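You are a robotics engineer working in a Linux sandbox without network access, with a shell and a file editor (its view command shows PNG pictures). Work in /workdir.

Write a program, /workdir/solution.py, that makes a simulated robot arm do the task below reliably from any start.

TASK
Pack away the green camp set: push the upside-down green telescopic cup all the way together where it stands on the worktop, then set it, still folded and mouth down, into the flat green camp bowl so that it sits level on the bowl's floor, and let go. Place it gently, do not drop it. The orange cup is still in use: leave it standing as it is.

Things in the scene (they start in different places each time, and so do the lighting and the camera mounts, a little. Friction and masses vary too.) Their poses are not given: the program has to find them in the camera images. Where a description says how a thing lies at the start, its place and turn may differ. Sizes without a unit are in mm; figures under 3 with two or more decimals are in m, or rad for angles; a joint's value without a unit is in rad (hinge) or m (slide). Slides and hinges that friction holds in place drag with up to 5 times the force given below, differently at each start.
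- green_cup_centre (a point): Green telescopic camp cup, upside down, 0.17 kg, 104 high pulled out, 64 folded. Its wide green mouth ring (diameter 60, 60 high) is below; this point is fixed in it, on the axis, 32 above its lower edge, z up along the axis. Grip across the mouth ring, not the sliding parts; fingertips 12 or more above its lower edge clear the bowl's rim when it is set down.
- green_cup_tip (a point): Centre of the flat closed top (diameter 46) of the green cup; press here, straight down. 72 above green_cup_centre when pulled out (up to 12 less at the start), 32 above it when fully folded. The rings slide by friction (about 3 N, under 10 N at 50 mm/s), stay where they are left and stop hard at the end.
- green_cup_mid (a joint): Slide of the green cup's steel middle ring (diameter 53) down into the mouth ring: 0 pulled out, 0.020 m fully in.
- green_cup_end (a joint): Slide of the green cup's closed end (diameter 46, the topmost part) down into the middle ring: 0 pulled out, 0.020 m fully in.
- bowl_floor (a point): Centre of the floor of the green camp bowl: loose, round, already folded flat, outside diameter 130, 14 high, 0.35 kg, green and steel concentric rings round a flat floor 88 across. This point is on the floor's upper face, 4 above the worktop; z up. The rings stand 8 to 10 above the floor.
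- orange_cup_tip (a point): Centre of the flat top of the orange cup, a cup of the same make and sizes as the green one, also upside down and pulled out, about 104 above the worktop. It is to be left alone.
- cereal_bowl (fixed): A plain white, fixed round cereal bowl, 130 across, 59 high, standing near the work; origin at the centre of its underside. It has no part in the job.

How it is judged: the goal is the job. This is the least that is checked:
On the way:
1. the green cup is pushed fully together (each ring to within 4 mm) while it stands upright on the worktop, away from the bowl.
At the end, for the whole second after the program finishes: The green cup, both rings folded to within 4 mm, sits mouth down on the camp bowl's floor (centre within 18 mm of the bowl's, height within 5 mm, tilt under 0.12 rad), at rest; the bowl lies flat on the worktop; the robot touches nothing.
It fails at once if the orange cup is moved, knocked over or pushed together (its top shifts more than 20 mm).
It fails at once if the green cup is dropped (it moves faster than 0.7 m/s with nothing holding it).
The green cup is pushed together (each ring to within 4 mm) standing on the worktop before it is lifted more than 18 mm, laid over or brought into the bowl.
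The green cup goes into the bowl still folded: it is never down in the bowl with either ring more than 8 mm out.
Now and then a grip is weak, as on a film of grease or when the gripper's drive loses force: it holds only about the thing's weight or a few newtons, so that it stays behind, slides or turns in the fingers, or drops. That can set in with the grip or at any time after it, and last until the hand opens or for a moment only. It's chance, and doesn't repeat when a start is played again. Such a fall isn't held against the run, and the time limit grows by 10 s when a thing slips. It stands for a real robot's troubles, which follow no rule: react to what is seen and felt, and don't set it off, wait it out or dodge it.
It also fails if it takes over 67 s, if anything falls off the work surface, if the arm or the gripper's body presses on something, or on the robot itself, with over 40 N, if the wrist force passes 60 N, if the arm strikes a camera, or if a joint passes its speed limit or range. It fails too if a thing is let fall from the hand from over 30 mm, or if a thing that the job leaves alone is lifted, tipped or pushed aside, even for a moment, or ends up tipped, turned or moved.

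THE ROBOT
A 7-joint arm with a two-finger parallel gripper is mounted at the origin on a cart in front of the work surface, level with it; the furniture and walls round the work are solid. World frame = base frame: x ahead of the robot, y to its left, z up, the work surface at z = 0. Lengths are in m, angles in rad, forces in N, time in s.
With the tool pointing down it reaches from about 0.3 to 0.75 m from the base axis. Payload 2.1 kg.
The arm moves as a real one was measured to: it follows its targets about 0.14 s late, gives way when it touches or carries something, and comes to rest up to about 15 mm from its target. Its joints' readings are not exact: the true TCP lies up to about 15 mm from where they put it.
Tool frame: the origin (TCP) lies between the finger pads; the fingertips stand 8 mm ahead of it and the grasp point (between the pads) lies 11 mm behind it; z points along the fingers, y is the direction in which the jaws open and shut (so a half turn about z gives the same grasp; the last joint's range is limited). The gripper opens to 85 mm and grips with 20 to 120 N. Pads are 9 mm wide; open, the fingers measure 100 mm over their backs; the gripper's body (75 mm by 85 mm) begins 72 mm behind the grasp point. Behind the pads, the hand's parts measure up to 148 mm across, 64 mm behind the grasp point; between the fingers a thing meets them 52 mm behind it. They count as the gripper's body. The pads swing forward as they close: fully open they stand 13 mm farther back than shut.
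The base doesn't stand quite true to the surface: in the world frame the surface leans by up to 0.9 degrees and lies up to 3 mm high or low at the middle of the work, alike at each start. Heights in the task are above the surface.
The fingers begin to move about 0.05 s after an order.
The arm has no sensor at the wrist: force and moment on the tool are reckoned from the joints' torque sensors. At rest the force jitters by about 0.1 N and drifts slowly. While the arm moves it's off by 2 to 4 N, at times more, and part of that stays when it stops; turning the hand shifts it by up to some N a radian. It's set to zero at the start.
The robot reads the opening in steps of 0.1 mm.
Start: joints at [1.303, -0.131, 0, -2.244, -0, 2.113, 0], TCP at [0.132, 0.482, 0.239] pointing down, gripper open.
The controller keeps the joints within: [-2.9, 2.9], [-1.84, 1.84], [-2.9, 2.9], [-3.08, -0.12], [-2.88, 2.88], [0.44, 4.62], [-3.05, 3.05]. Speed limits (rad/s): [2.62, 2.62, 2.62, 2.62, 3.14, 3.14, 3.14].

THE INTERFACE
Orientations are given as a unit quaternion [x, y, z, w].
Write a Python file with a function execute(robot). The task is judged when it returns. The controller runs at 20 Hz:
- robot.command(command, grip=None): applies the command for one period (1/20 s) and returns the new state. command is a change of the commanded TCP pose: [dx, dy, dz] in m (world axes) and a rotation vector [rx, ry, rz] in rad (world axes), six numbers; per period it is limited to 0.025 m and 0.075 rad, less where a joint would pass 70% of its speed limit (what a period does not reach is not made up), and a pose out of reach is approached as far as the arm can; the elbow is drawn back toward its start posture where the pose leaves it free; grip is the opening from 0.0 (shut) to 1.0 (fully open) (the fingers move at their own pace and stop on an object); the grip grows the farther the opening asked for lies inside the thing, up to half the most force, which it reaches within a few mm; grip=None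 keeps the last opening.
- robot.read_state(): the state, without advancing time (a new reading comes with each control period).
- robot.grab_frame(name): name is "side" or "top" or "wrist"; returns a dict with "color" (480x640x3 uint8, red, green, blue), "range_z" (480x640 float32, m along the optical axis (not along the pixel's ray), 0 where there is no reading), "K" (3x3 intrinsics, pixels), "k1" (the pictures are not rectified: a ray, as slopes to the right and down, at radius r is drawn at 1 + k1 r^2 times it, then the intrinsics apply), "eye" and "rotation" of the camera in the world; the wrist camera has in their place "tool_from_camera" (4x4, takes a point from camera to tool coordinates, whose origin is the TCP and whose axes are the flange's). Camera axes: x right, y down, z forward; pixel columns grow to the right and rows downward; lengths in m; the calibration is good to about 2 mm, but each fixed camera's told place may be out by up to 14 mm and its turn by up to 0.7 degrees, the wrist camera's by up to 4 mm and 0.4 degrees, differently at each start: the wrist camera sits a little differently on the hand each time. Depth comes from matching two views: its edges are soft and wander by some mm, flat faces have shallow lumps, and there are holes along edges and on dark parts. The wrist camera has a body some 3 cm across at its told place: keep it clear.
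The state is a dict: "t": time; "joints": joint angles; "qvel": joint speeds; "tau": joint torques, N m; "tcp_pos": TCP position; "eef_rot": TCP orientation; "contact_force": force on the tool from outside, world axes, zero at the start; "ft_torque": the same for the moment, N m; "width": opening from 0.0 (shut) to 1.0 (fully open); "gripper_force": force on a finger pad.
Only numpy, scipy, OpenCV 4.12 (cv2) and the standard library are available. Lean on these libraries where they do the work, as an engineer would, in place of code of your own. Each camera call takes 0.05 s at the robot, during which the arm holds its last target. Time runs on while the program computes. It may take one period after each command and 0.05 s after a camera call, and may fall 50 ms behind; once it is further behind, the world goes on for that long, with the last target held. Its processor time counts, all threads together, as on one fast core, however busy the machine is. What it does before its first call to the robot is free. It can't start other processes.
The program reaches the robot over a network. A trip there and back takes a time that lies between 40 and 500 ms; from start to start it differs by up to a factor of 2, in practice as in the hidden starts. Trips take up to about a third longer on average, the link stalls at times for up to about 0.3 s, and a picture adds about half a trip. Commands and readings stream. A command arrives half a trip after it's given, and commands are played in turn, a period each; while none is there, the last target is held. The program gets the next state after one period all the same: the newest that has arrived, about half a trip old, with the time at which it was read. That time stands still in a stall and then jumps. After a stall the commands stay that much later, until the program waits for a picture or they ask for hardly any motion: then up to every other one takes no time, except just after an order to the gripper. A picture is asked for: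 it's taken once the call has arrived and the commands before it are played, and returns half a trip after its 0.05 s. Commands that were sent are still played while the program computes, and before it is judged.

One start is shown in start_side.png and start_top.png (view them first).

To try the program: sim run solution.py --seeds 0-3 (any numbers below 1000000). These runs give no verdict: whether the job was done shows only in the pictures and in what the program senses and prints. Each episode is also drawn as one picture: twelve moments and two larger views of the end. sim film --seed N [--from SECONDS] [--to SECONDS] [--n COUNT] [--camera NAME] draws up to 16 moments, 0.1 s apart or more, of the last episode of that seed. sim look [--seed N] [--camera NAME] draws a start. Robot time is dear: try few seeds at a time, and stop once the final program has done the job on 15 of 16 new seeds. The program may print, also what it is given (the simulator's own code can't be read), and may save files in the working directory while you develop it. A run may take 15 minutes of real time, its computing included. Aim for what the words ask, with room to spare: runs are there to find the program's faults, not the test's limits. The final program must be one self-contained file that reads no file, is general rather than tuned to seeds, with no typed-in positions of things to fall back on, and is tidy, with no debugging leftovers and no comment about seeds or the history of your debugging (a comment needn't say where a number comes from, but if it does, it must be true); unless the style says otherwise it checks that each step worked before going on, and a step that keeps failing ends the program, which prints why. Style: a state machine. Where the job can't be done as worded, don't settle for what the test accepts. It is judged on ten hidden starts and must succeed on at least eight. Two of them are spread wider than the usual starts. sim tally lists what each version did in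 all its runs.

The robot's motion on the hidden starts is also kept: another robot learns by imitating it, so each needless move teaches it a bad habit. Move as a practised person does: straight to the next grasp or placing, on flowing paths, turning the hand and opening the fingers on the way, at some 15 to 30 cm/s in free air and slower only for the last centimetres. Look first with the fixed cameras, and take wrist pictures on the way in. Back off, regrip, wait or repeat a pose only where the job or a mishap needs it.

View /workdir/start_side.png

View /workdir/start_top.png

```bash
cd /workdir; ls -la; sim --help; sim run --help; sim look --help; sim film --help; python3 -V; nproc
```

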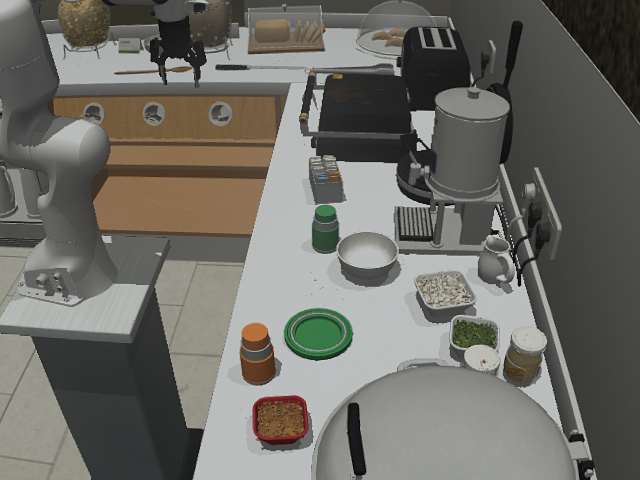

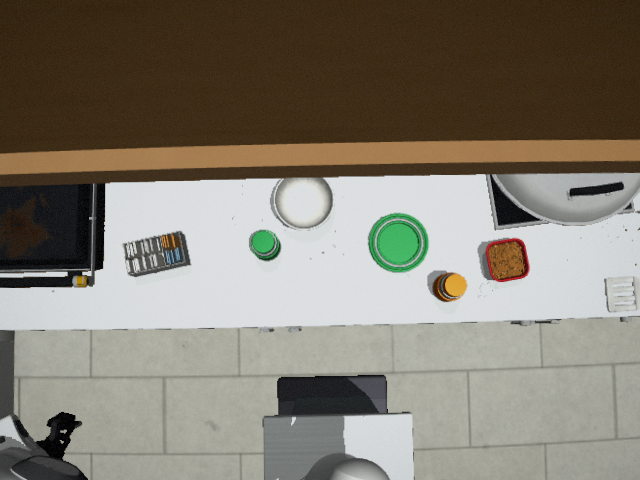

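```text
total 828
drwxr-xr-x  3 agent agent   4096 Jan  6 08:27 .
drwxr-xr-x 23 root  root    4096 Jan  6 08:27 ..
drwxr-xr-x  2 agent agent   4096 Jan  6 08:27 pics
-rw-r--r--  1 agent agent 381227 Jan  1  1970 start_side.png
-rw-r--r--  1 agent agent 446803 Jan  1  1970 start_top.png
usage: sim [-h] {run,look,film,tally} ...

positional arguments:
  {run,look,film,tally}

options:
  -h, --help            show this help message and exit
usage: sim run [-h] [--seeds SEEDS] [--film] program

positional arguments:
  program

options:
  -h, --help     show this help message and exit
  --seeds SEEDS
  --film
usage: sim look [-h] [--seed SEED] [--camera CAMERA]

options:
  -h, --help       show this help message and exit
  --seed SEED
  --camera CAMERA
usage: sim film [-h] [--seed SEED] [--from START] [--to STOP] [--n N]
                [--camera CAMERA]

options:
  -h, --help       show this help message and exit
  --seed SEED
  --from START
  --to STOP
  --n N
  --camera CAMERA
Python 3.13.15
4
```

```bash
cd /workdir; for s in 1 2 3 4 5 6; do sim look --seed $s --camera top; done; sim look --seed 1 --camera wrist; sim look --seed 1; ls pics; sim tally
```

```text
picture: /workdir/pics/look_1.png
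picture: /workdir/pics/look_2.png
picture: /workdir/pics/look_3.png
picture: /workdir/pics/look_4.png
picture: /workdir/pics/look_5.png
picture: /workdir/pics/look_6.png
picture: /workdir/pics/look_7.png
picture: /workdir/pics/look_8.png
look_1.png
look_2.png
look_3.png
look_4.png
look_5.png
look_6.png
look_7.png
look_8.png
no runs yet
```

```bash
cd /workdir; python3 -c "
import cv2,numpy as np
I=[cv2.imread(f'pics/look_{i}.png') for i in range(1,9)]
print([i.shape for i in I])
I=[cv2.resize(i,(640,480)) for i in I]
cv2.imwrite('m.png',np.vstack([np.hstack(I[i:i+2]) for i in range(0,8,2)]))"
```

View /workdir/m.png

```text
[(480, 640, 3), (480, 640, 3), (480, 640, 3), (480, 640, 3), (480, 640, 3), (480, 640, 3), (480, 640, 3), (480, 640, 3)]
```

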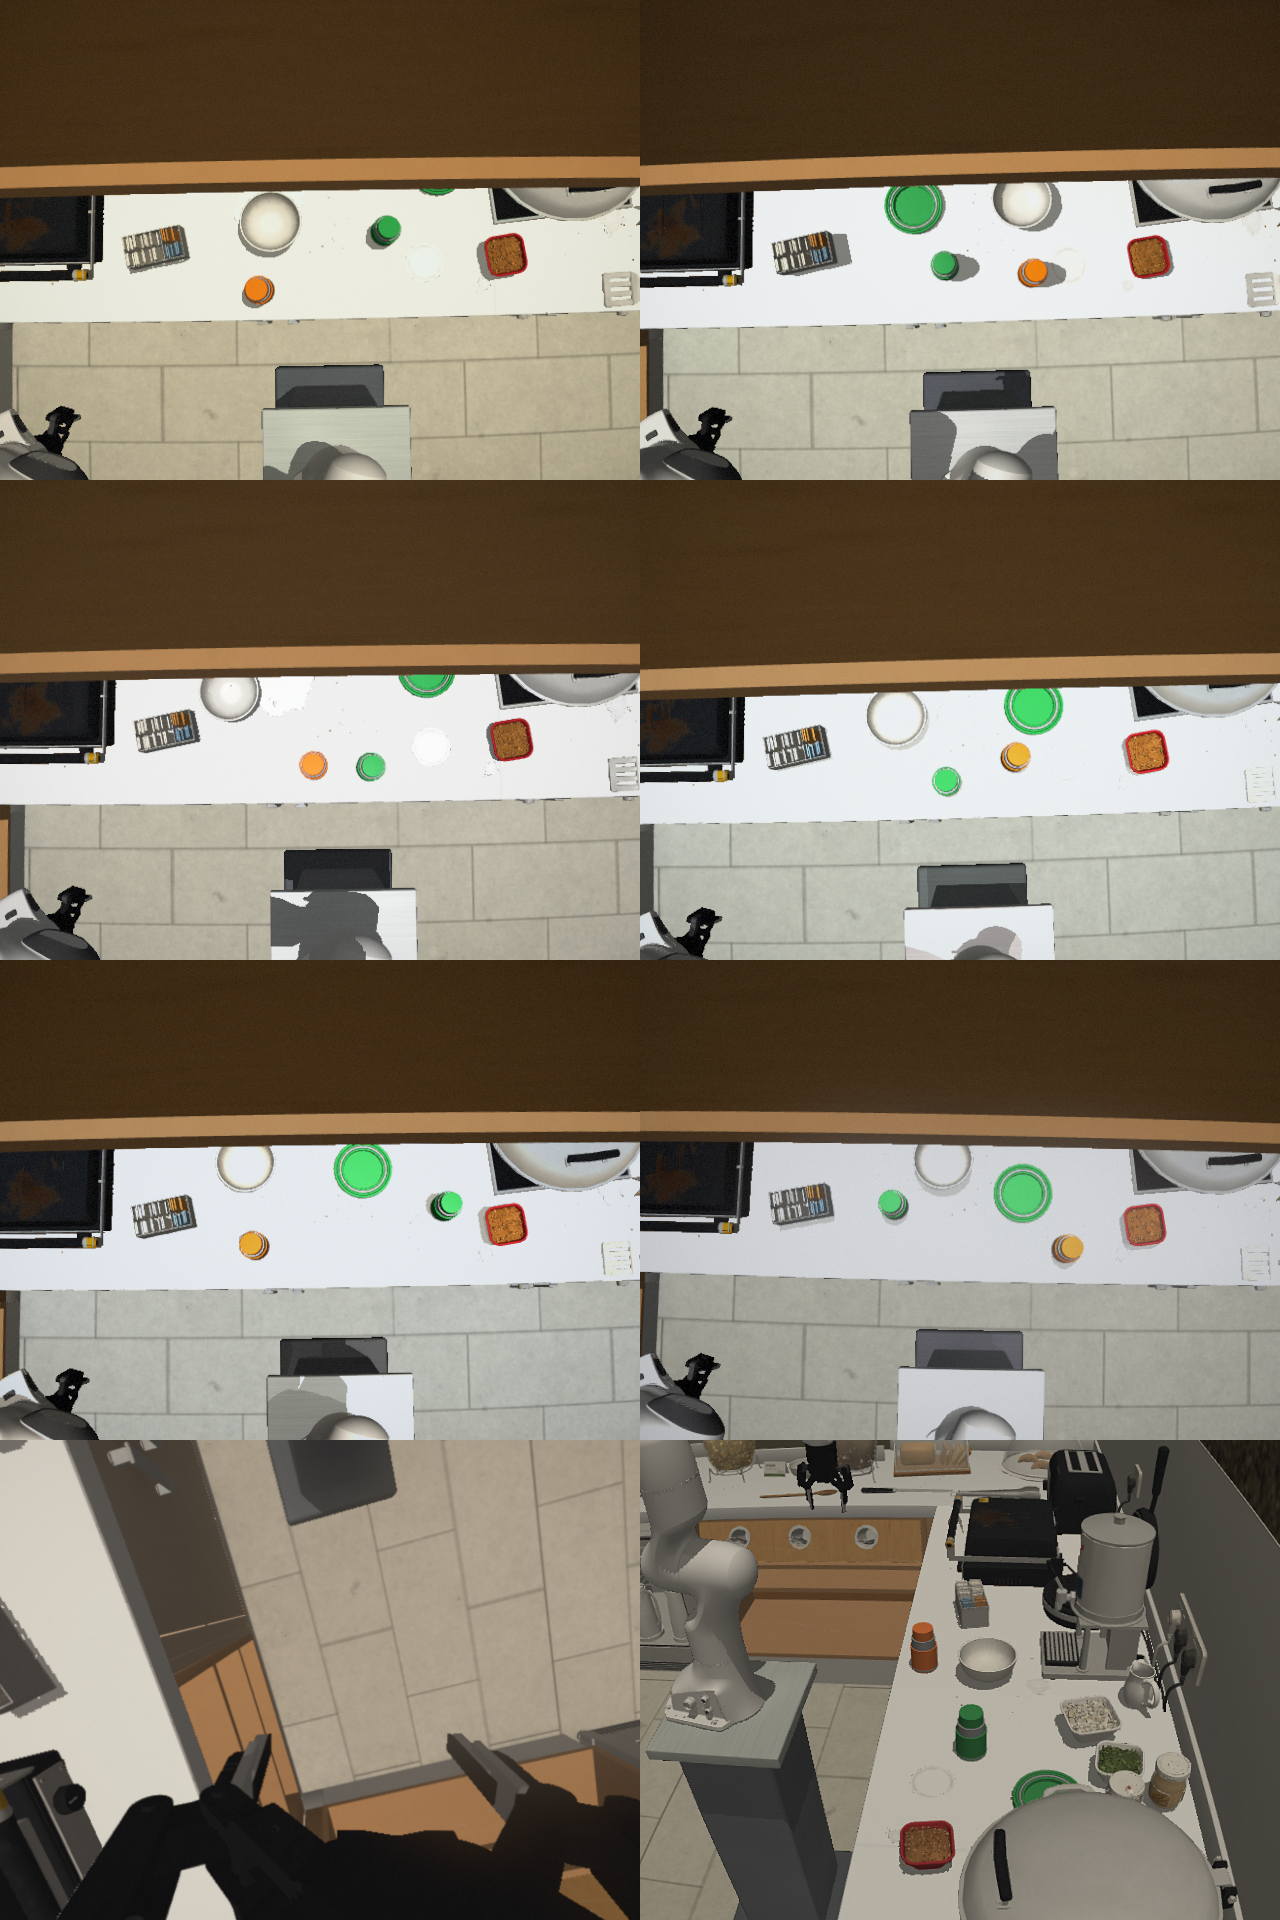

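```bash
cd /workdir; mkdir -p d; cat > probe.py <<'E'
import numpy as np, pickle, time, os
def execute(robot):
    s=robot.read_state(); o={'s':s}
    for n in ('top','side','wrist'):
        o[n]=robot.grab_frame(n); print(n, robot.read_state()['t'])
    k=len([f for f in os.listdir('/workdir/d') if f.startswith('p')])
    pickle.dump(o,open(f'/workdir/d/p{time.time_ns()}.pkl','wb'))
    np.set_printoptions(precision=4,suppress=True)
    print(s)
    for n in ('top','side','wrist'):
        print(n,{k:v for k,v in o[n].items() if k not in('color','range_z')})
E
time sim run probe.py --seeds 1-3; ls d
```

```text
seed 1: ran (2.11 s)
  peaks (forces smoothed over 0.04 s; joint_speed as a share of its limit): {'wrist_N': 0.04, 'joint_speed': 0.0}
  printed:
    top 0.1917
    side 0.4167
    wrist 0.7333
    {'t': 0.0, 'joints': array([ 1.303 , -0.1307, -0.0013, -2.2432,  0.    ,  2.1125, -0.    ]), 'qvel': array([-0.0012, -0.0002,  0.0013,  0.0011,  0.0009,  0.0012,  0.0008]), 'tau': array([  0.2063, -26.8027,   0.2046,  23.0268,   0.6921,   2.3755,
            -0.0187]), 'tcp_pos': array([0.1329, 0.4822, 0.2393]), 'eef_rot': array([ 0.7956,  0.6059, -0.0001, -0.0001]), 'contact_force': array([0., 0., 0.]), 'ft_torque': array([ 0.0046, -0.0106,  0.0031]), 'gripper_force': 0.0, 'width': 1.000526932084309}
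    top {'K': array([[641.1787,   0.    , 322.2157],
           [  0.    , 641.1787, 241.0892],
           [  0.    ,   0.    ,   1.    ]]), 'k1': -0.13045026354924974, 'eye': array([0.3574, 0.0339, 1.3835]), 'rotation': array([-0.6994,  0.7129, -0.0342,  0.038 ])}
    side {'K': array([[651.8862,   0.    , 325.2246],
           [  0.    , 651.8862, 239.4341],
           [  0.    ,   0.    ,   1.    ]]), 'k1': -0.2231541439470365, 'eye': array([ 0.5805, -1.0298,  0.8782]), 'rotation': array([ 0.8982,  0.025 , -0.0163, -0.4387])}
    wrist {'K': array([[349.0725,   0.    , 316.2102],
           [  0.    , 349.0725, 238.6783],
           [  0.    ,   0.    ,   1.    ]]), 'k1': 0.021986931159453552, 'tool_from_camera': array([[-0.0001,  0.968 ,  0.251 , -0.0706],
           [-1.    , -0.0002,  0.0004,  0.0227],
           [ 0.0004, -0.251 ,  0.968 , -0.1624],
           [ 0.    ,  0.    ,  0.    ,  1.    ]])}
seed 2: ran (2.48 s)
  peaks (forces smoothed over 0.04 s; joint_speed as a share of its limit): {'wrist_N': 0.04, 'joint_speed': 0.0}
  printed:
    top 0.3
    side 0.6833
    wrist 1.0583
    {'t': 0.0, 'joints': array([ 1.303 , -0.1307, -0.0012, -2.2432, -0.    ,  2.1125,  0.    ]), 'qvel': array([ 0.001 ,  0.0004,  0.0006, -0.0013,  0.0007,  0.0004,  0.0004]), 'tau': array([  0.202 , -26.8282,   0.1632,  22.9935,   0.675 ,   2.3667,
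            -0.0482]), 'tcp_pos': array([0.1329, 0.4822, 0.2393]), 'eef_rot': array([ 0.7955,  0.6059, -0.0001, -0.0001]), 'contact_force': array([0., 0., 0.]), 'ft_torque': array([ 0.0012,  0.0061, -0.0033]), 'gripper_force': 0.0, 'width': 1.000526932084309}
    top {'K': array([[641.1787,   0.    , 322.2157],
           [  0.    , 641.1787, 241.0892],
           [  0.    ,   0.    ,   1.    ]]), 'k1': -0.13045026354924974, 'eye': array([0.3505, 0.0223, 1.4212]), 'rotation': array([-0.6945,  0.7167, -0.0403,  0.049 ])}
    side {'K': array([[651.8862,   0.    , 325.2246],
           [  0.    , 651.8862, 239.4341],
           [  0.    ,   0.    ,   1.    ]]), 'k1': -0.2231541439470365, 'eye': array([ 0.5878, -1.0299,  0.8747]), 'rotation': array([ 0.8889,  0.0197, -0.012 , -0.4575])}
    wrist {'K': array([[349.0725,   0.    , 316.2102],
           [  0.    , 349.0725, 238.6783],
           [  0.    ,   0.    ,   1.    ]]), 'k1': 0.021986931159453552, 'tool_from_camera': array([[-0.0001,  0.968 ,  0.251 , -0.0706],
           [-1.    , -0.0002,  0.0004,  0.0227],
           [ 0.0004, -0.251 ,  0.968 , -0.1624],
           [ 0.    ,  0.    ,  0.    ,  1.    ]])}
seed 3: ran (2.36 s)
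  peaks (forces smoothed over 0.04 s; joint_speed as a share of its limit): {'wrist_N': 0.04, 'joint_speed': 0.0}
  printed:
    top 0.25
    side 0.575
    wrist 0.9667
    {'t': 0.0, 'joints': array([ 1.303 , -0.1307, -0.0013, -2.2432,  0.    ,  2.1125,  0.    ]), 'qvel': array([ 0.0002,  0.0006, -0.0006, -0.0009,  0.    , -0.0008,  0.0002]), 'tau': array([  0.2302, -26.8163,   0.1776,  22.9682,   0.6743,   2.3828,
            -0.0129]), 'tcp_pos': array([0.1329, 0.4822, 0.2393]), 'eef_rot': array([ 0.7956,  0.6059, -0.0001, -0.0001]), 'contact_force': array([0., 0., 0.]), 'ft_torque': array([-0.0031, -0.0043, -0.0066]), 'gripper_force': 0.0, 'width': 1.000526932084309}
    top {'K': array([[641.1787,   0.    , 322.2157],
           [  0.    , 641.1787, 241.0892],
           [  0.    ,   0.    ,   1.    ]]), 'k1': -0.13045026354924974, 'eye': array([0.3649, 0.0225, 1.4145]), 'rotation': array([-0.7017,  0.7104, -0.0371,  0.0403])}
    side {'K': array([[651.8862,   0.    , 325.2246],
           [  0.    , 651.8862, 239.4341],
           [  0.    ,   0.    ,   1.    ]]), 'k1': -0.2231541439470365, 'eye': array([ 0.5622, -1.0288,  0.8727]), 'rotation': array([ 0.8946,  0.0291,  0.0018, -0.446 ])}
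    wrist {'K': array([[349.0725,   0.    , 316.2102],
           [  0.    , 349.0725, 238.6783],
           [  0.    ,   0.    ,   1.    ]]), 'k1': 0.021986931159453552, 'tool_from_camera': array([[-0.0001,  0.968 ,  0.251 , -0.0706],
           [-1.    , -0.0002,  0.0004,  0.0227],
           [ 0.0004, -0.251 ,  0.968 , -0.1624],
           [ 0.    ,  0.    ,  0.    ,  1.    ]])}
3 run
p1799224136237097359.pkl
p1799224136471261108.pkl
p1799224136594271601.pkl

real	0m4.619s
user	0m0.027s
sys	0m0.008s
```

```bash
cd /workdir; cat > vis.py <<'E'
import numpy as np, cv2, pickle, glob
from scipy.spatial.transform import Rotation as R
np.set_printoptions(precision=4,suppress=True,linewidth=150)
def cloud(f,s=None):
    K=f['K'];v,u=np.mgrid[:480,:640]
    x=(u-K[0,2])/K[0,0];y=(v-K[1,2])/K[1,1]
    rd=np.hypot(x,y);r=rd.copy()
    for _ in range(8): r=rd/(1+f['k1']*r*r)
    k=r/np.maximum(rd,1e-9)
    P=np.dstack([x*k,y*k,np.ones_like(x)])*f['range_z'][...,None]
    if 'eye' in f: return P@R.from_quat(f['rotation']).as_matrix().T+f['eye']
    T=f['tool_from_camera'];P=P@T[:3,:3].T+T[:3,3]
    return P@R.from_quat(s['eef_rot']).as_matrix().T+s['tcp_pos']
def hm(P,ok,lo=-.02,hi=.14):
    h=cv2.applyColorMap(np.uint8(np.clip((P[...,2]-lo)/(hi-lo),0,1)*255),cv2.COLORMAP_TURBO);h[~ok]=0;return h
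E
python3 -c "
from vis import *
rows=[]
for p in sorted(glob.glob('d/p*'))[:2]:
    o=pickle.load(open(p,'rb'))
    for n in('top','side'):
        f=o[n];P=cloud(f);rows.append(np.hstack([f['color'][...,::-1],hm(P,f['range_z']>0)]))
cv2.imwrite('m.png',np.vstack(rows))
o=pickle.load(open(sorted(glob.glob('d/p*'))[0],'rb'))
P=cloud(o['top']);print(P[[150,160,170,180,100,20],320], P[230,388],P[290,259],P[310,320],P[195,320])
P=cloud(o['side']);print(P[120,478],P[100,440],P[440,480],P[400,480],P[120,380])
f=o['wrist'];print(f['range_z'][300:480:10,::40])
"
```

View /workdir/m.png

```text
[[0.4581 0.036  0.9785]
 [0.4591 0.0363 0.9458]
 [0.452  0.0364 0.946 ]
 [0.4455 0.0365 0.9427]
 [0.4593 0.035  1.0763]
 [0.4595 0.0341 1.1662]] [ 0.5092 -0.0939  0.0979] [0.3931 0.1677 0.101 ] [ 0.3505  0.0475 -0.0059] [0.6002 0.0428 0.0025]
[0.8084 0.1175 0.2911] [ 0.5805 -1.0298  0.8782] [ 0.7491 -0.5306  0.1626] [ 0.7558 -0.4644  0.1639] [0.6275 0.4964 0.0872]
[[0.4284 0.4261 0.4289 0.4277 0.4287 0.7143 0.7639 1.1477 1.3241 1.3294 1.3252 1.3282 0.     1.3233 1.2752 1.1681]
 [0.4307 0.4301 0.4303 0.4297 0.4297 0.5239 0.     1.1556 1.3385 1.3373 1.3359 1.3353 0.1441 1.28   1.2075 1.1261]
 [0.434  0.388  0.4337 0.4343 0.4334 0.47   0.1357 1.1662 1.3522 1.3429 1.3466 1.3375 0.1435 1.2082 1.1578 1.1285]
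 [0.3792 0.3851 0.4366 0.4366 0.4377 0.4638 0.125  1.1627 1.3508 1.3585 1.3476 1.2962 0.1365 0.131  1.1649 1.1374]
 [0.3186 0.3756 0.4395 0.4397 0.4396 0.4577 0.1186 0.     1.3654 1.356  1.2825 1.1946 0.1359 0.1194 1.1737 1.1499]
 [0.2931 0.3757 0.4059 0.4443 0.4426 0.4461 0.     0.993  1.3553 1.2904 1.1961 1.1838 0.1432 0.1154 0.1082 1.1695]
 [0.2904 0.3767 0.403  0.4468 0.104  0.1047 0.103  0.9959 1.2933 1.1969 1.1936 1.1911 1.194  0.112  0.1043 1.1361]
 [0.2891 0.3741 0.4073 0.449  0.0986 0.     0.0985 0.0901 1.2032 1.2036 1.2055 1.2016 1.1974 0.0918 0.     0.    ]
 [0.2907 0.     0.4115 0.     0.0934 0.     0.0859 0.     1.1471 1.2154 1.2087 1.2112 1.2079 0.087  0.0856 0.1024]
 [0.2888 0.3717 0.4109 0.0903 0.0916 0.1013 0.0836 0.0833 1.0977 0.     1.2216 0.1347 1.2177 0.082  0.0832 0.    ]
 [0.2896 0.3738 0.4078 0.0871 0.     0.1023 0.0848 0.0792 0.0828 0.0889 0.0883 0.0879 1.2281 0.0781 0.079  0.1003]
 [0.2905 0.3717 0.4054 0.     0.0959 0.     0.0852 0.0769 0.075  0.0848 0.     0.     0.0848 0.0761 0.0774 0.1011]
 [0.2934 0.3681 0.3998 0.0807 0.0993 0.     0.0869 0.0732 0.0726 0.0756 0.0811 0.0824 0.0802 0.     0.0744 0.1022]
 [0.3263 0.317  0.3995 0.0774 0.1014 0.4697 0.0878 0.     0.0682 0.0687 0.0789 0.0792 0.068  0.0681 0.0847 0.1023]
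 [0.     0.3077 0.     0.0744 0.0989 0.4731 0.0879 0.0716 0.0657 0.0651 0.0762 0.     0.0656 0.0651 0.095  0.    ]
 [0.3243 0.3067 0.0744 0.0736 0.0973 0.4778 0.0901 0.0743 0.0635 0.0632 0.0728 0.     0.063  0.0637 0.     0.7172]
 [0.3218 0.3062 0.0705 0.     0.0925 0.4807 0.0916 0.0714 0.0624 0.0618 0.0713 0.0711 0.0604 0.     0.071  0.71  ]
 [0.3215 0.3065 0.0685 0.0682 0.     0.4828 0.091  0.0698 0.0628 0.0604 0.0704 0.0689 0.0622 0.0586 0.0695 0.6976]]
```

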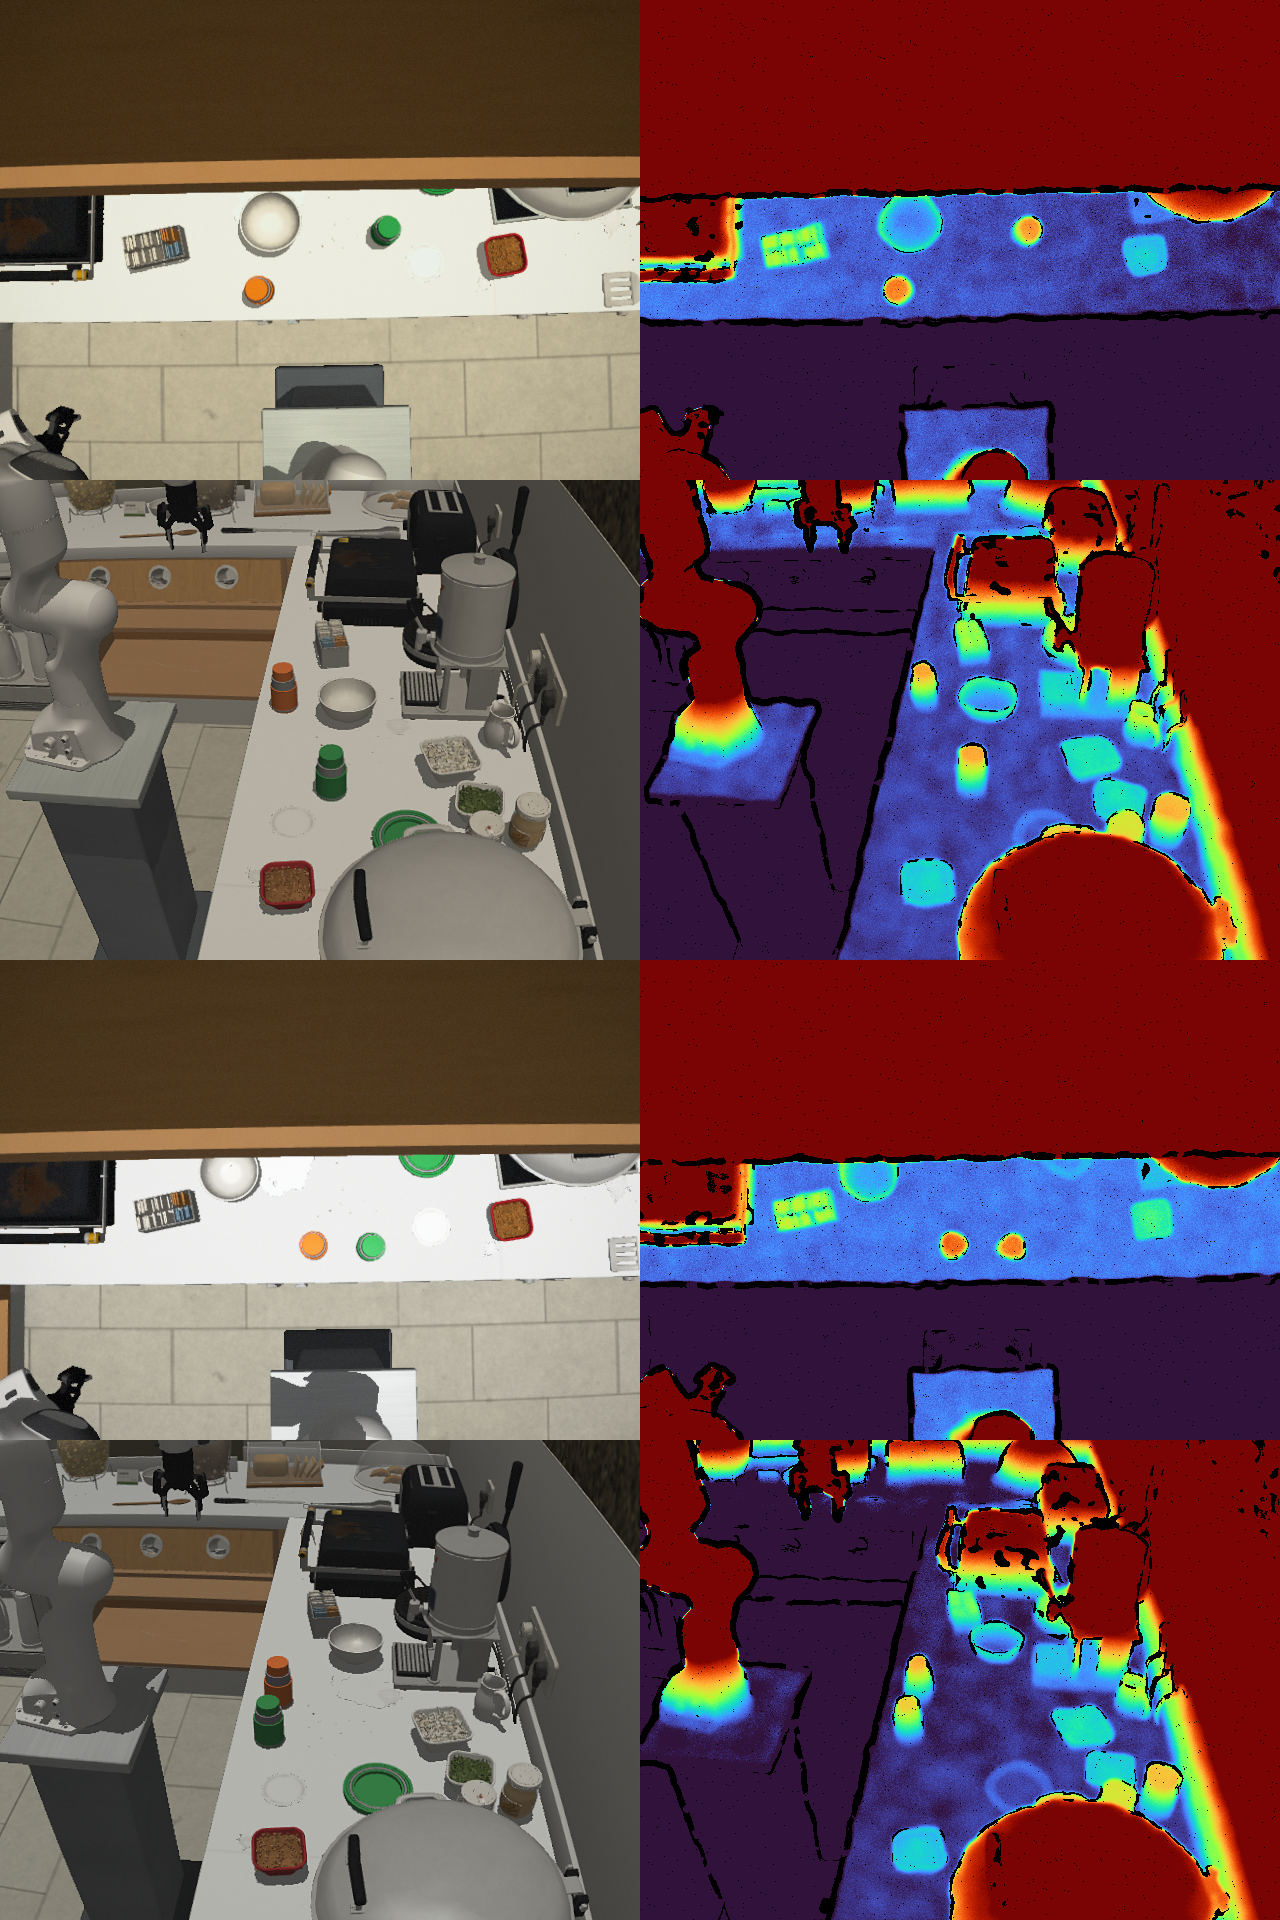

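```bash
cd /workdir; for s in $(seq 10 33); do sim look --seed $s --camera top >/dev/null; sim look --seed $s --camera side > /dev/null; done; python3 -c "
from vis import *
T=[np.hstack([cv2.imread(f'pics/look_{9+2*i}.png')[160:340,130:560],cv2.resize(cv2.imread(f'pics/look_{10+2*i}.png')[160:460,200:560],(216,180))]) for i in range(24)]
cv2.imwrite('m.png',np.vstack([np.hstack(T[i:i+3]) for i in range(0,24,3)]))
o=pickle.load(open(sorted(glob.glob('d/p*'))[0],'rb'))
H=np.full((400,800),-1.);C=np.zeros((400,800,3),np.uint8)
for n in ('side','top'):
  f=o[n];P=cloud(f);ok=(f['range_z']>0)&(P[...,2]<.6);p=P[ok];c=f['color'][ok];s=np.argsort(p[:,2]);p=p[s];c=c[s]
  i=((1.0-p[:,0])/.002).astype(int);j=((.8-p[:,1])/.002).astype(int);k=(i>=0)&(i<400)&(j>=0)&(j<800)
  np.maximum.at(H,(i[k],j[k]),p[k,2]);C[i[k],j[k]]=c[k][:,::-1]
h=cv2.applyColorMap(np.uint8(np.clip(H/.3,0,1)*255),cv2.COLORMAP_TURBO);h[H==-1]=0
for im in(h,C): im[::50]=128;im[:,::50]=128
cv2.imwrite('m2.png',cv2.resize(np.vstack([h,C]),None,fx=1.6,fy=1.6))
"
```

View /workdir/m.png

View /workdir/m2.png

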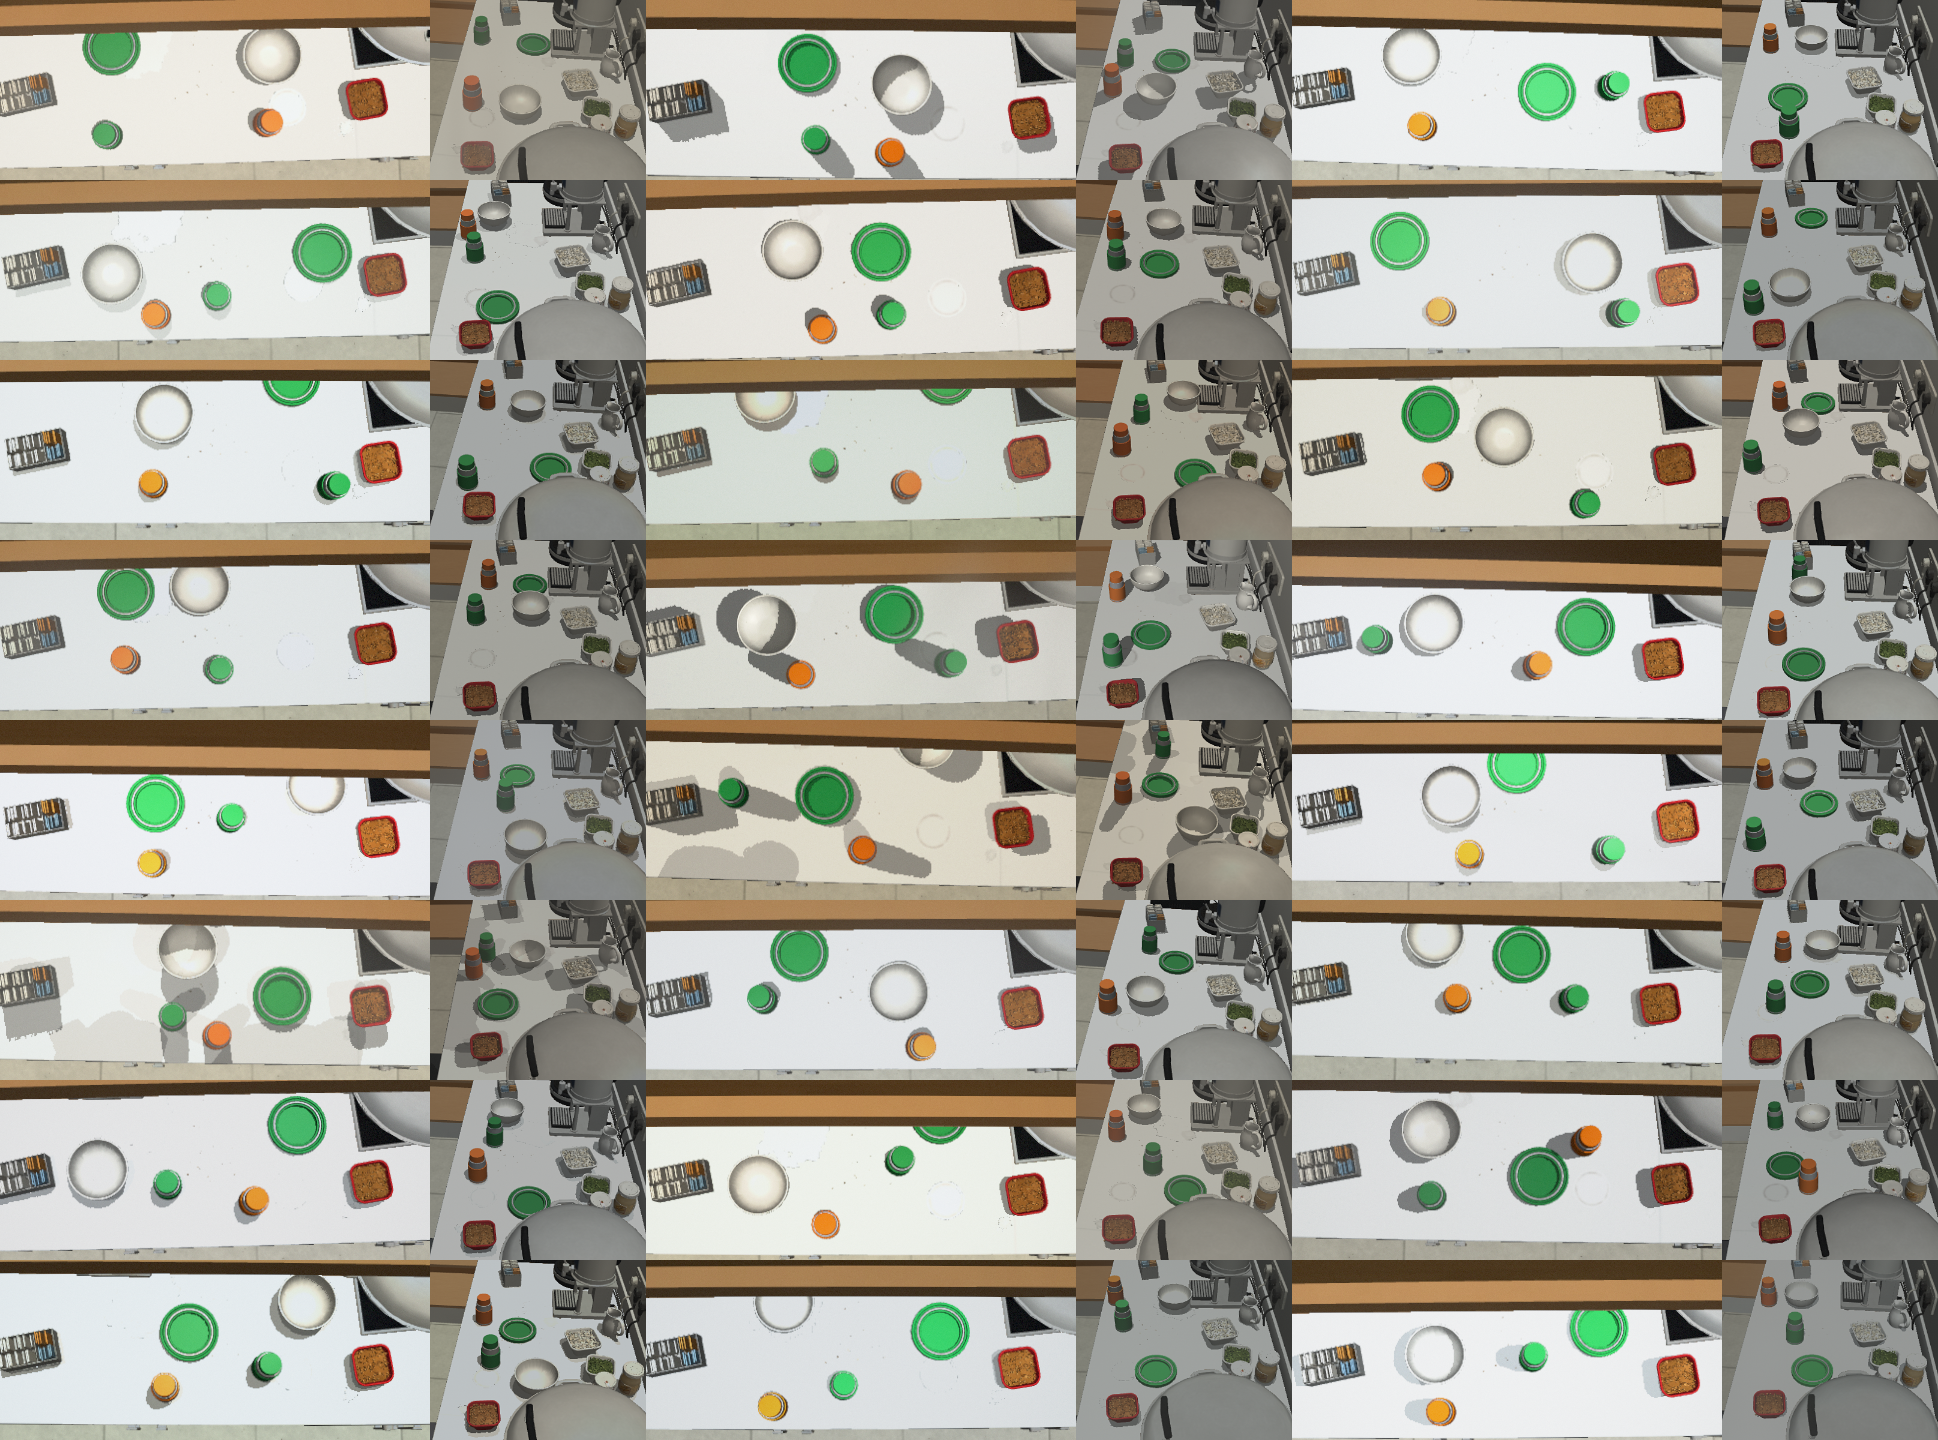

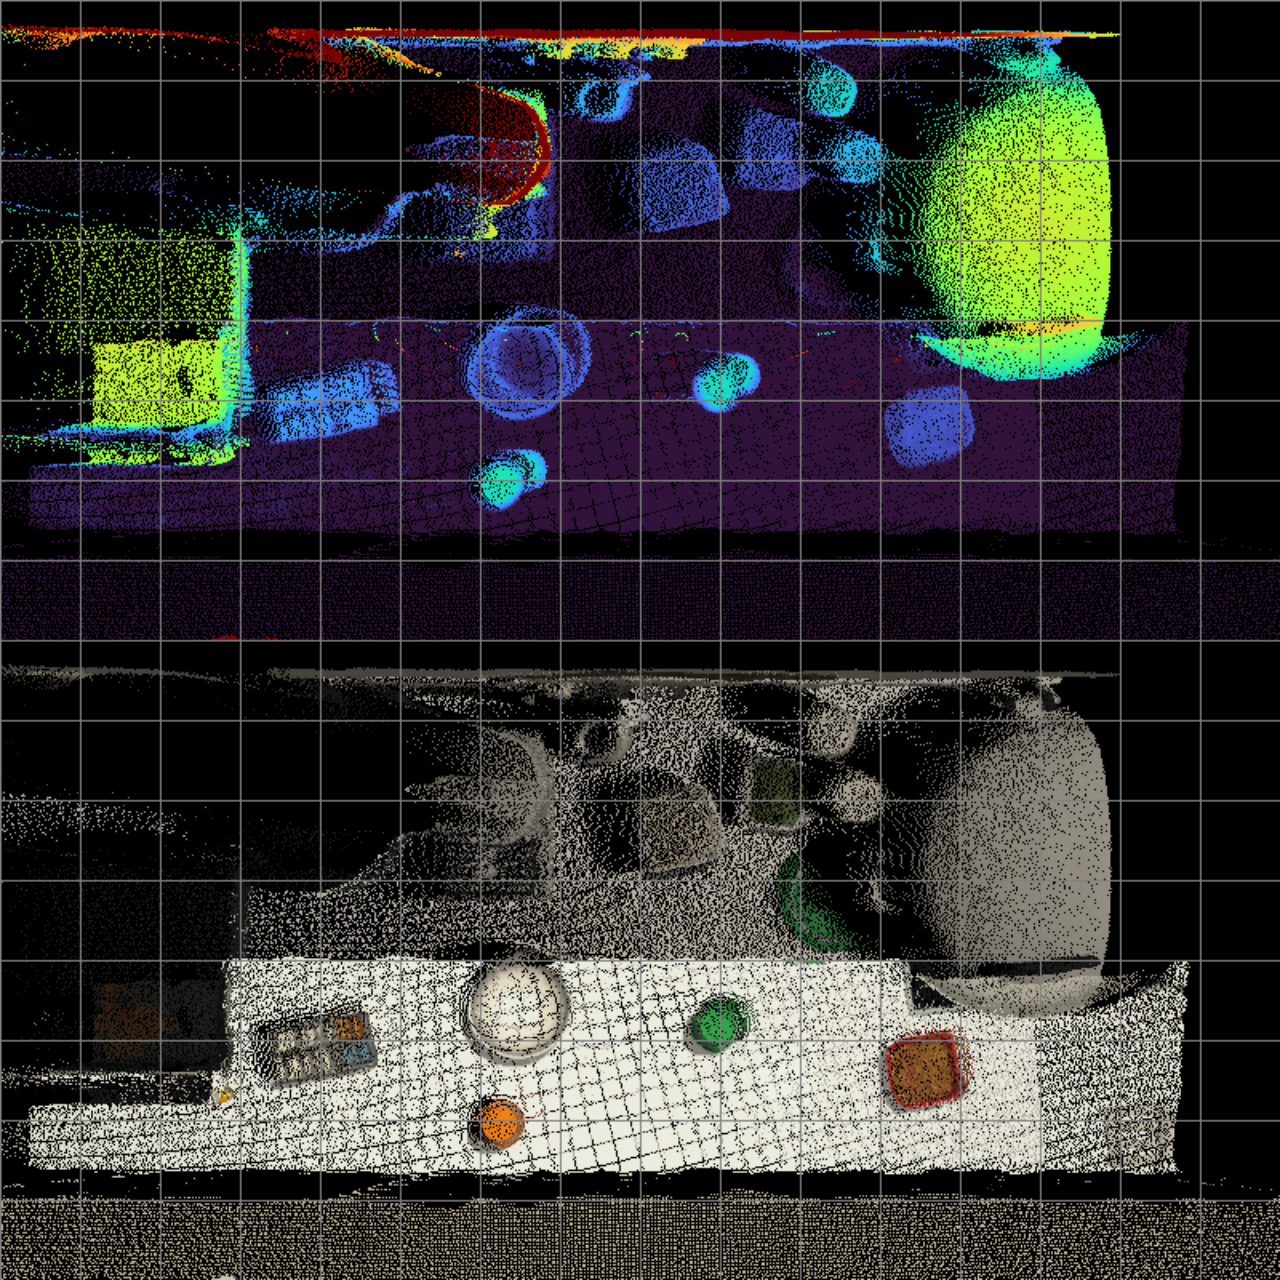

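```bash
cd /workdir; cat > rec.txt <<'E'

import pickle as _pk, time as _tm
class _Rec:
    def __init__(s,r): s.r=r; s.log=[]; s.frames=[]
    def command(s,c,grip=None):
        st=s.r.command(c,grip); s.log.append((np.array(c,float),grip,st)); return st
    def read_state(s): return s.r.read_state()
    def grab_frame(s,n):
        f=s.r.grab_frame(n); s.frames.append((n,f,s.r.read_state(),len(s.log))); return f
_ex=execute
def execute(robot):
    r=_Rec(robot)
    try: _ex(r)
    finally:
        n=f'/workdir/d/r{_tm.time_ns()}.pkl'
        _pk.dump((r.log,r.frames),open(n,'wb')); print(n)
E
cat > e1.py <<'E'
import numpy as np, cv2
from scipy.spatial.transform import Rotation as R
np.set_printoptions(precision=4,suppress=True,linewidth=150)
def cloud(f,s=None):
    K=f['K'];v,u=np.mgrid[:480:2,:640:2]
    x=(u-K[0,2])/K[0,0];y=(v-K[1,2])/K[1,1]
    rd=np.hypot(x,y);r=rd.copy()
    for _ in range(4): r=rd/(1+f['k1']*r*r)
    k=r/np.maximum(rd,1e-9)
    P=np.dstack([x*k,y*k,np.ones_like(x)])*f['range_z'][::2,::2,None]
    if 'eye' in f: return P@R.from_quat(f['rotation']).as_matrix().T+f['eye']
    T=f['tool_from_camera'];P=P@T[:3,:3].T+T[:3,3]
    return P@R.from_quat(s['eef_rot']).as_matrix().T+s['tcp_pos']
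def green(f):
    h=cv2.cvtColor(f['color'][::2,::2].copy(),cv2.COLOR_RGB2HSV)
    return (h[...,0]>55)&(h[...,0]<85)&(h[...,1]>80)&(h[...,2]>25)&(f['range_z'][::2,::2]>0)
def top(f,s=None):
    P=cloud(f,s)[green(f)];P=P[(P[:,2]>.04)&(P[:,2]<.13)];z=np.percentile(P[:,2],90);return np.median(P[P[:,2]>z-.006],0)
def execute(robot):
    s=robot.read_state();C=dict(p=s['tcp_pos'].copy(),r=R.from_quat(s['eef_rot']),s=s)
    def move(p,yaw,T,g=None,fmax=99):
        p0=C['p'].copy();r0=C['r'];dr=(R.from_euler('z',yaw)*R.from_euler('x',np.pi)*r0.inv()).as_rotvec();n=int(T*20);l=0
        for i in range(1,n+1):
            u=i/n;u=u*u*(3-2*u)
            C['s']=robot.command(np.r_[(p-p0)*(u-l),dr*(u-l)],g);l=u
            if C['s']['contact_force'][2]>fmax:break
        C['p']=p0+(p-p0)*l;C['r']=R.from_rotvec(dr*l)*r0
    def hold(n,g=None):
        for _ in range(n):C['s']=robot.command(np.zeros(6),g)
    def pic():
        f=robot.grab_frame('wrist');s=robot.read_state();print(s['t'],'err',s['tcp_pos']-C['p'],'top',top(f,s));return top(f,s)
    f=robot.grab_frame('top');robot.grab_frame('side');c=top(f);print(c)
    P=cloud(f)[green(f)];b=np.median(P[(P[:,2]<.025)&(np.linalg.norm(P[:,:2]-c[:2],axis=1)>.05)],0);print(b)
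    move(np.r_[c[:2],.17],0,2.8,0.);pic();hold(8);c=pic()
    e=C['s']['tcp_pos']-C['p']
    move(c+[0,0,.025]-e,0,.8);hold(8);c=pic()
    e=C['s']['tcp_pos']-C['p']
    move(np.r_[c[:2]-e[:2],.045],0,3.,fmax=28);hold(10)
    print(C['s'])
    move(np.r_[c[:2]-e[:2],.095],0,.6);hold(10,1.);c=pic();hold(10);c=pic()
    e=C['s']['tcp_pos']-C['p']
    move(np.r_[c[:2],c[2]-.032]-e,0,1.);hold(8);pic();hold(20,.5);pic()
    move(C['p']+[0,0,.04],0,.8);hold(8);pic()
    move(np.r_[b[:2],C['p'][2]],0,1.5);hold(8);pic()
    move(C['p']-[0,0,.055],0,2.5,fmax=10);hold(8);pic();hold(15,1.)
    move(C['p']+[0,0,.09],0,1.);hold(8);pic()
E
cat e1.py rec.txt > dev.py; sim run dev.py --seeds 6
```

```text
seed 6: ran (27.11 s, 0.06 s of it while the program computed)
  peaks (forces smoothed over 0.04 s; joint_speed as a share of its limit): {'wrist_N': 26.0, 'joint_speed': 0.2}
  printed:
    [0.4995 0.1689 0.0979]
    [ 0.5378 -0.1103  0.009 ]
    4.0167 err [-0.0057 -0.0053 -0.0013] top [0.5035 0.1738 0.104 ]
    4.8167 err [-0.0054 -0.0033 -0.0015] top [0.5016 0.1768 0.1051]
    6.4333 err [-0.0048 -0.0034 -0.0016] top [0.5004 0.1726 0.1051]
    {'t': 9.9583, 'joints': array([ 0.4039,  0.2221, -0.0651, -2.2667,  0.0151,  2.4895,  0.3104]), 'qvel': array([-0.0163,  0.0007,  0.0153, -0.0006,  0.0004,  0.0005,  0.0019]), 'tau': array([  0.9514, -25.6078,   3.2282,  13.8049,   2.3926,   2.9455,   1.3379]), 'tcp_pos': array([0.507 , 0.1774, 0.078 ]), 'eef_rot': array([1.    , 0.009 , 0.0014, 0.0023]), 'contact_force': array([-4.9005, -8.3766, 24.037 ]), 'ft_torque': array([-1.6216,  1.8946,  1.0291]), 'gripper_force': 11.826465523336083, 'width': 0.0}
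    11.525 err [ 0.0017  0.0012 -0.0084] top [0.5074 0.1768 0.0725]
    12.4917 err [ 0.0016  0.0013 -0.0085] top [0.5074 0.177  0.0725]
    14.2583 err [-0.0007  0.0003 -0.0006] top [0.5069 0.1761 0.0724]
    15.6833 err [-0.0004  0.0008  0.0004] top [0.507  0.1783 0.0724]
    17.3 err [ 0.0009  0.0018 -0.0094] top [0.5084 0.1792 0.1026]
    19.625 err [-0.0053  0.0018 -0.0038] top [ 0.534  -0.1068  0.1081]
    23.0417 err [-0.0039  0.0023  0.0181] top [ 0.5352 -0.1065  0.0751]
    25.65 err [ 0.0027  0.0038 -0.0054] top [ 0.537  -0.1053  0.0754]
    /workdir/d/r1799224334760539572.pkl
seed 6 drawn, picture: /workdir/pics/film_4_6.png
1 run
```

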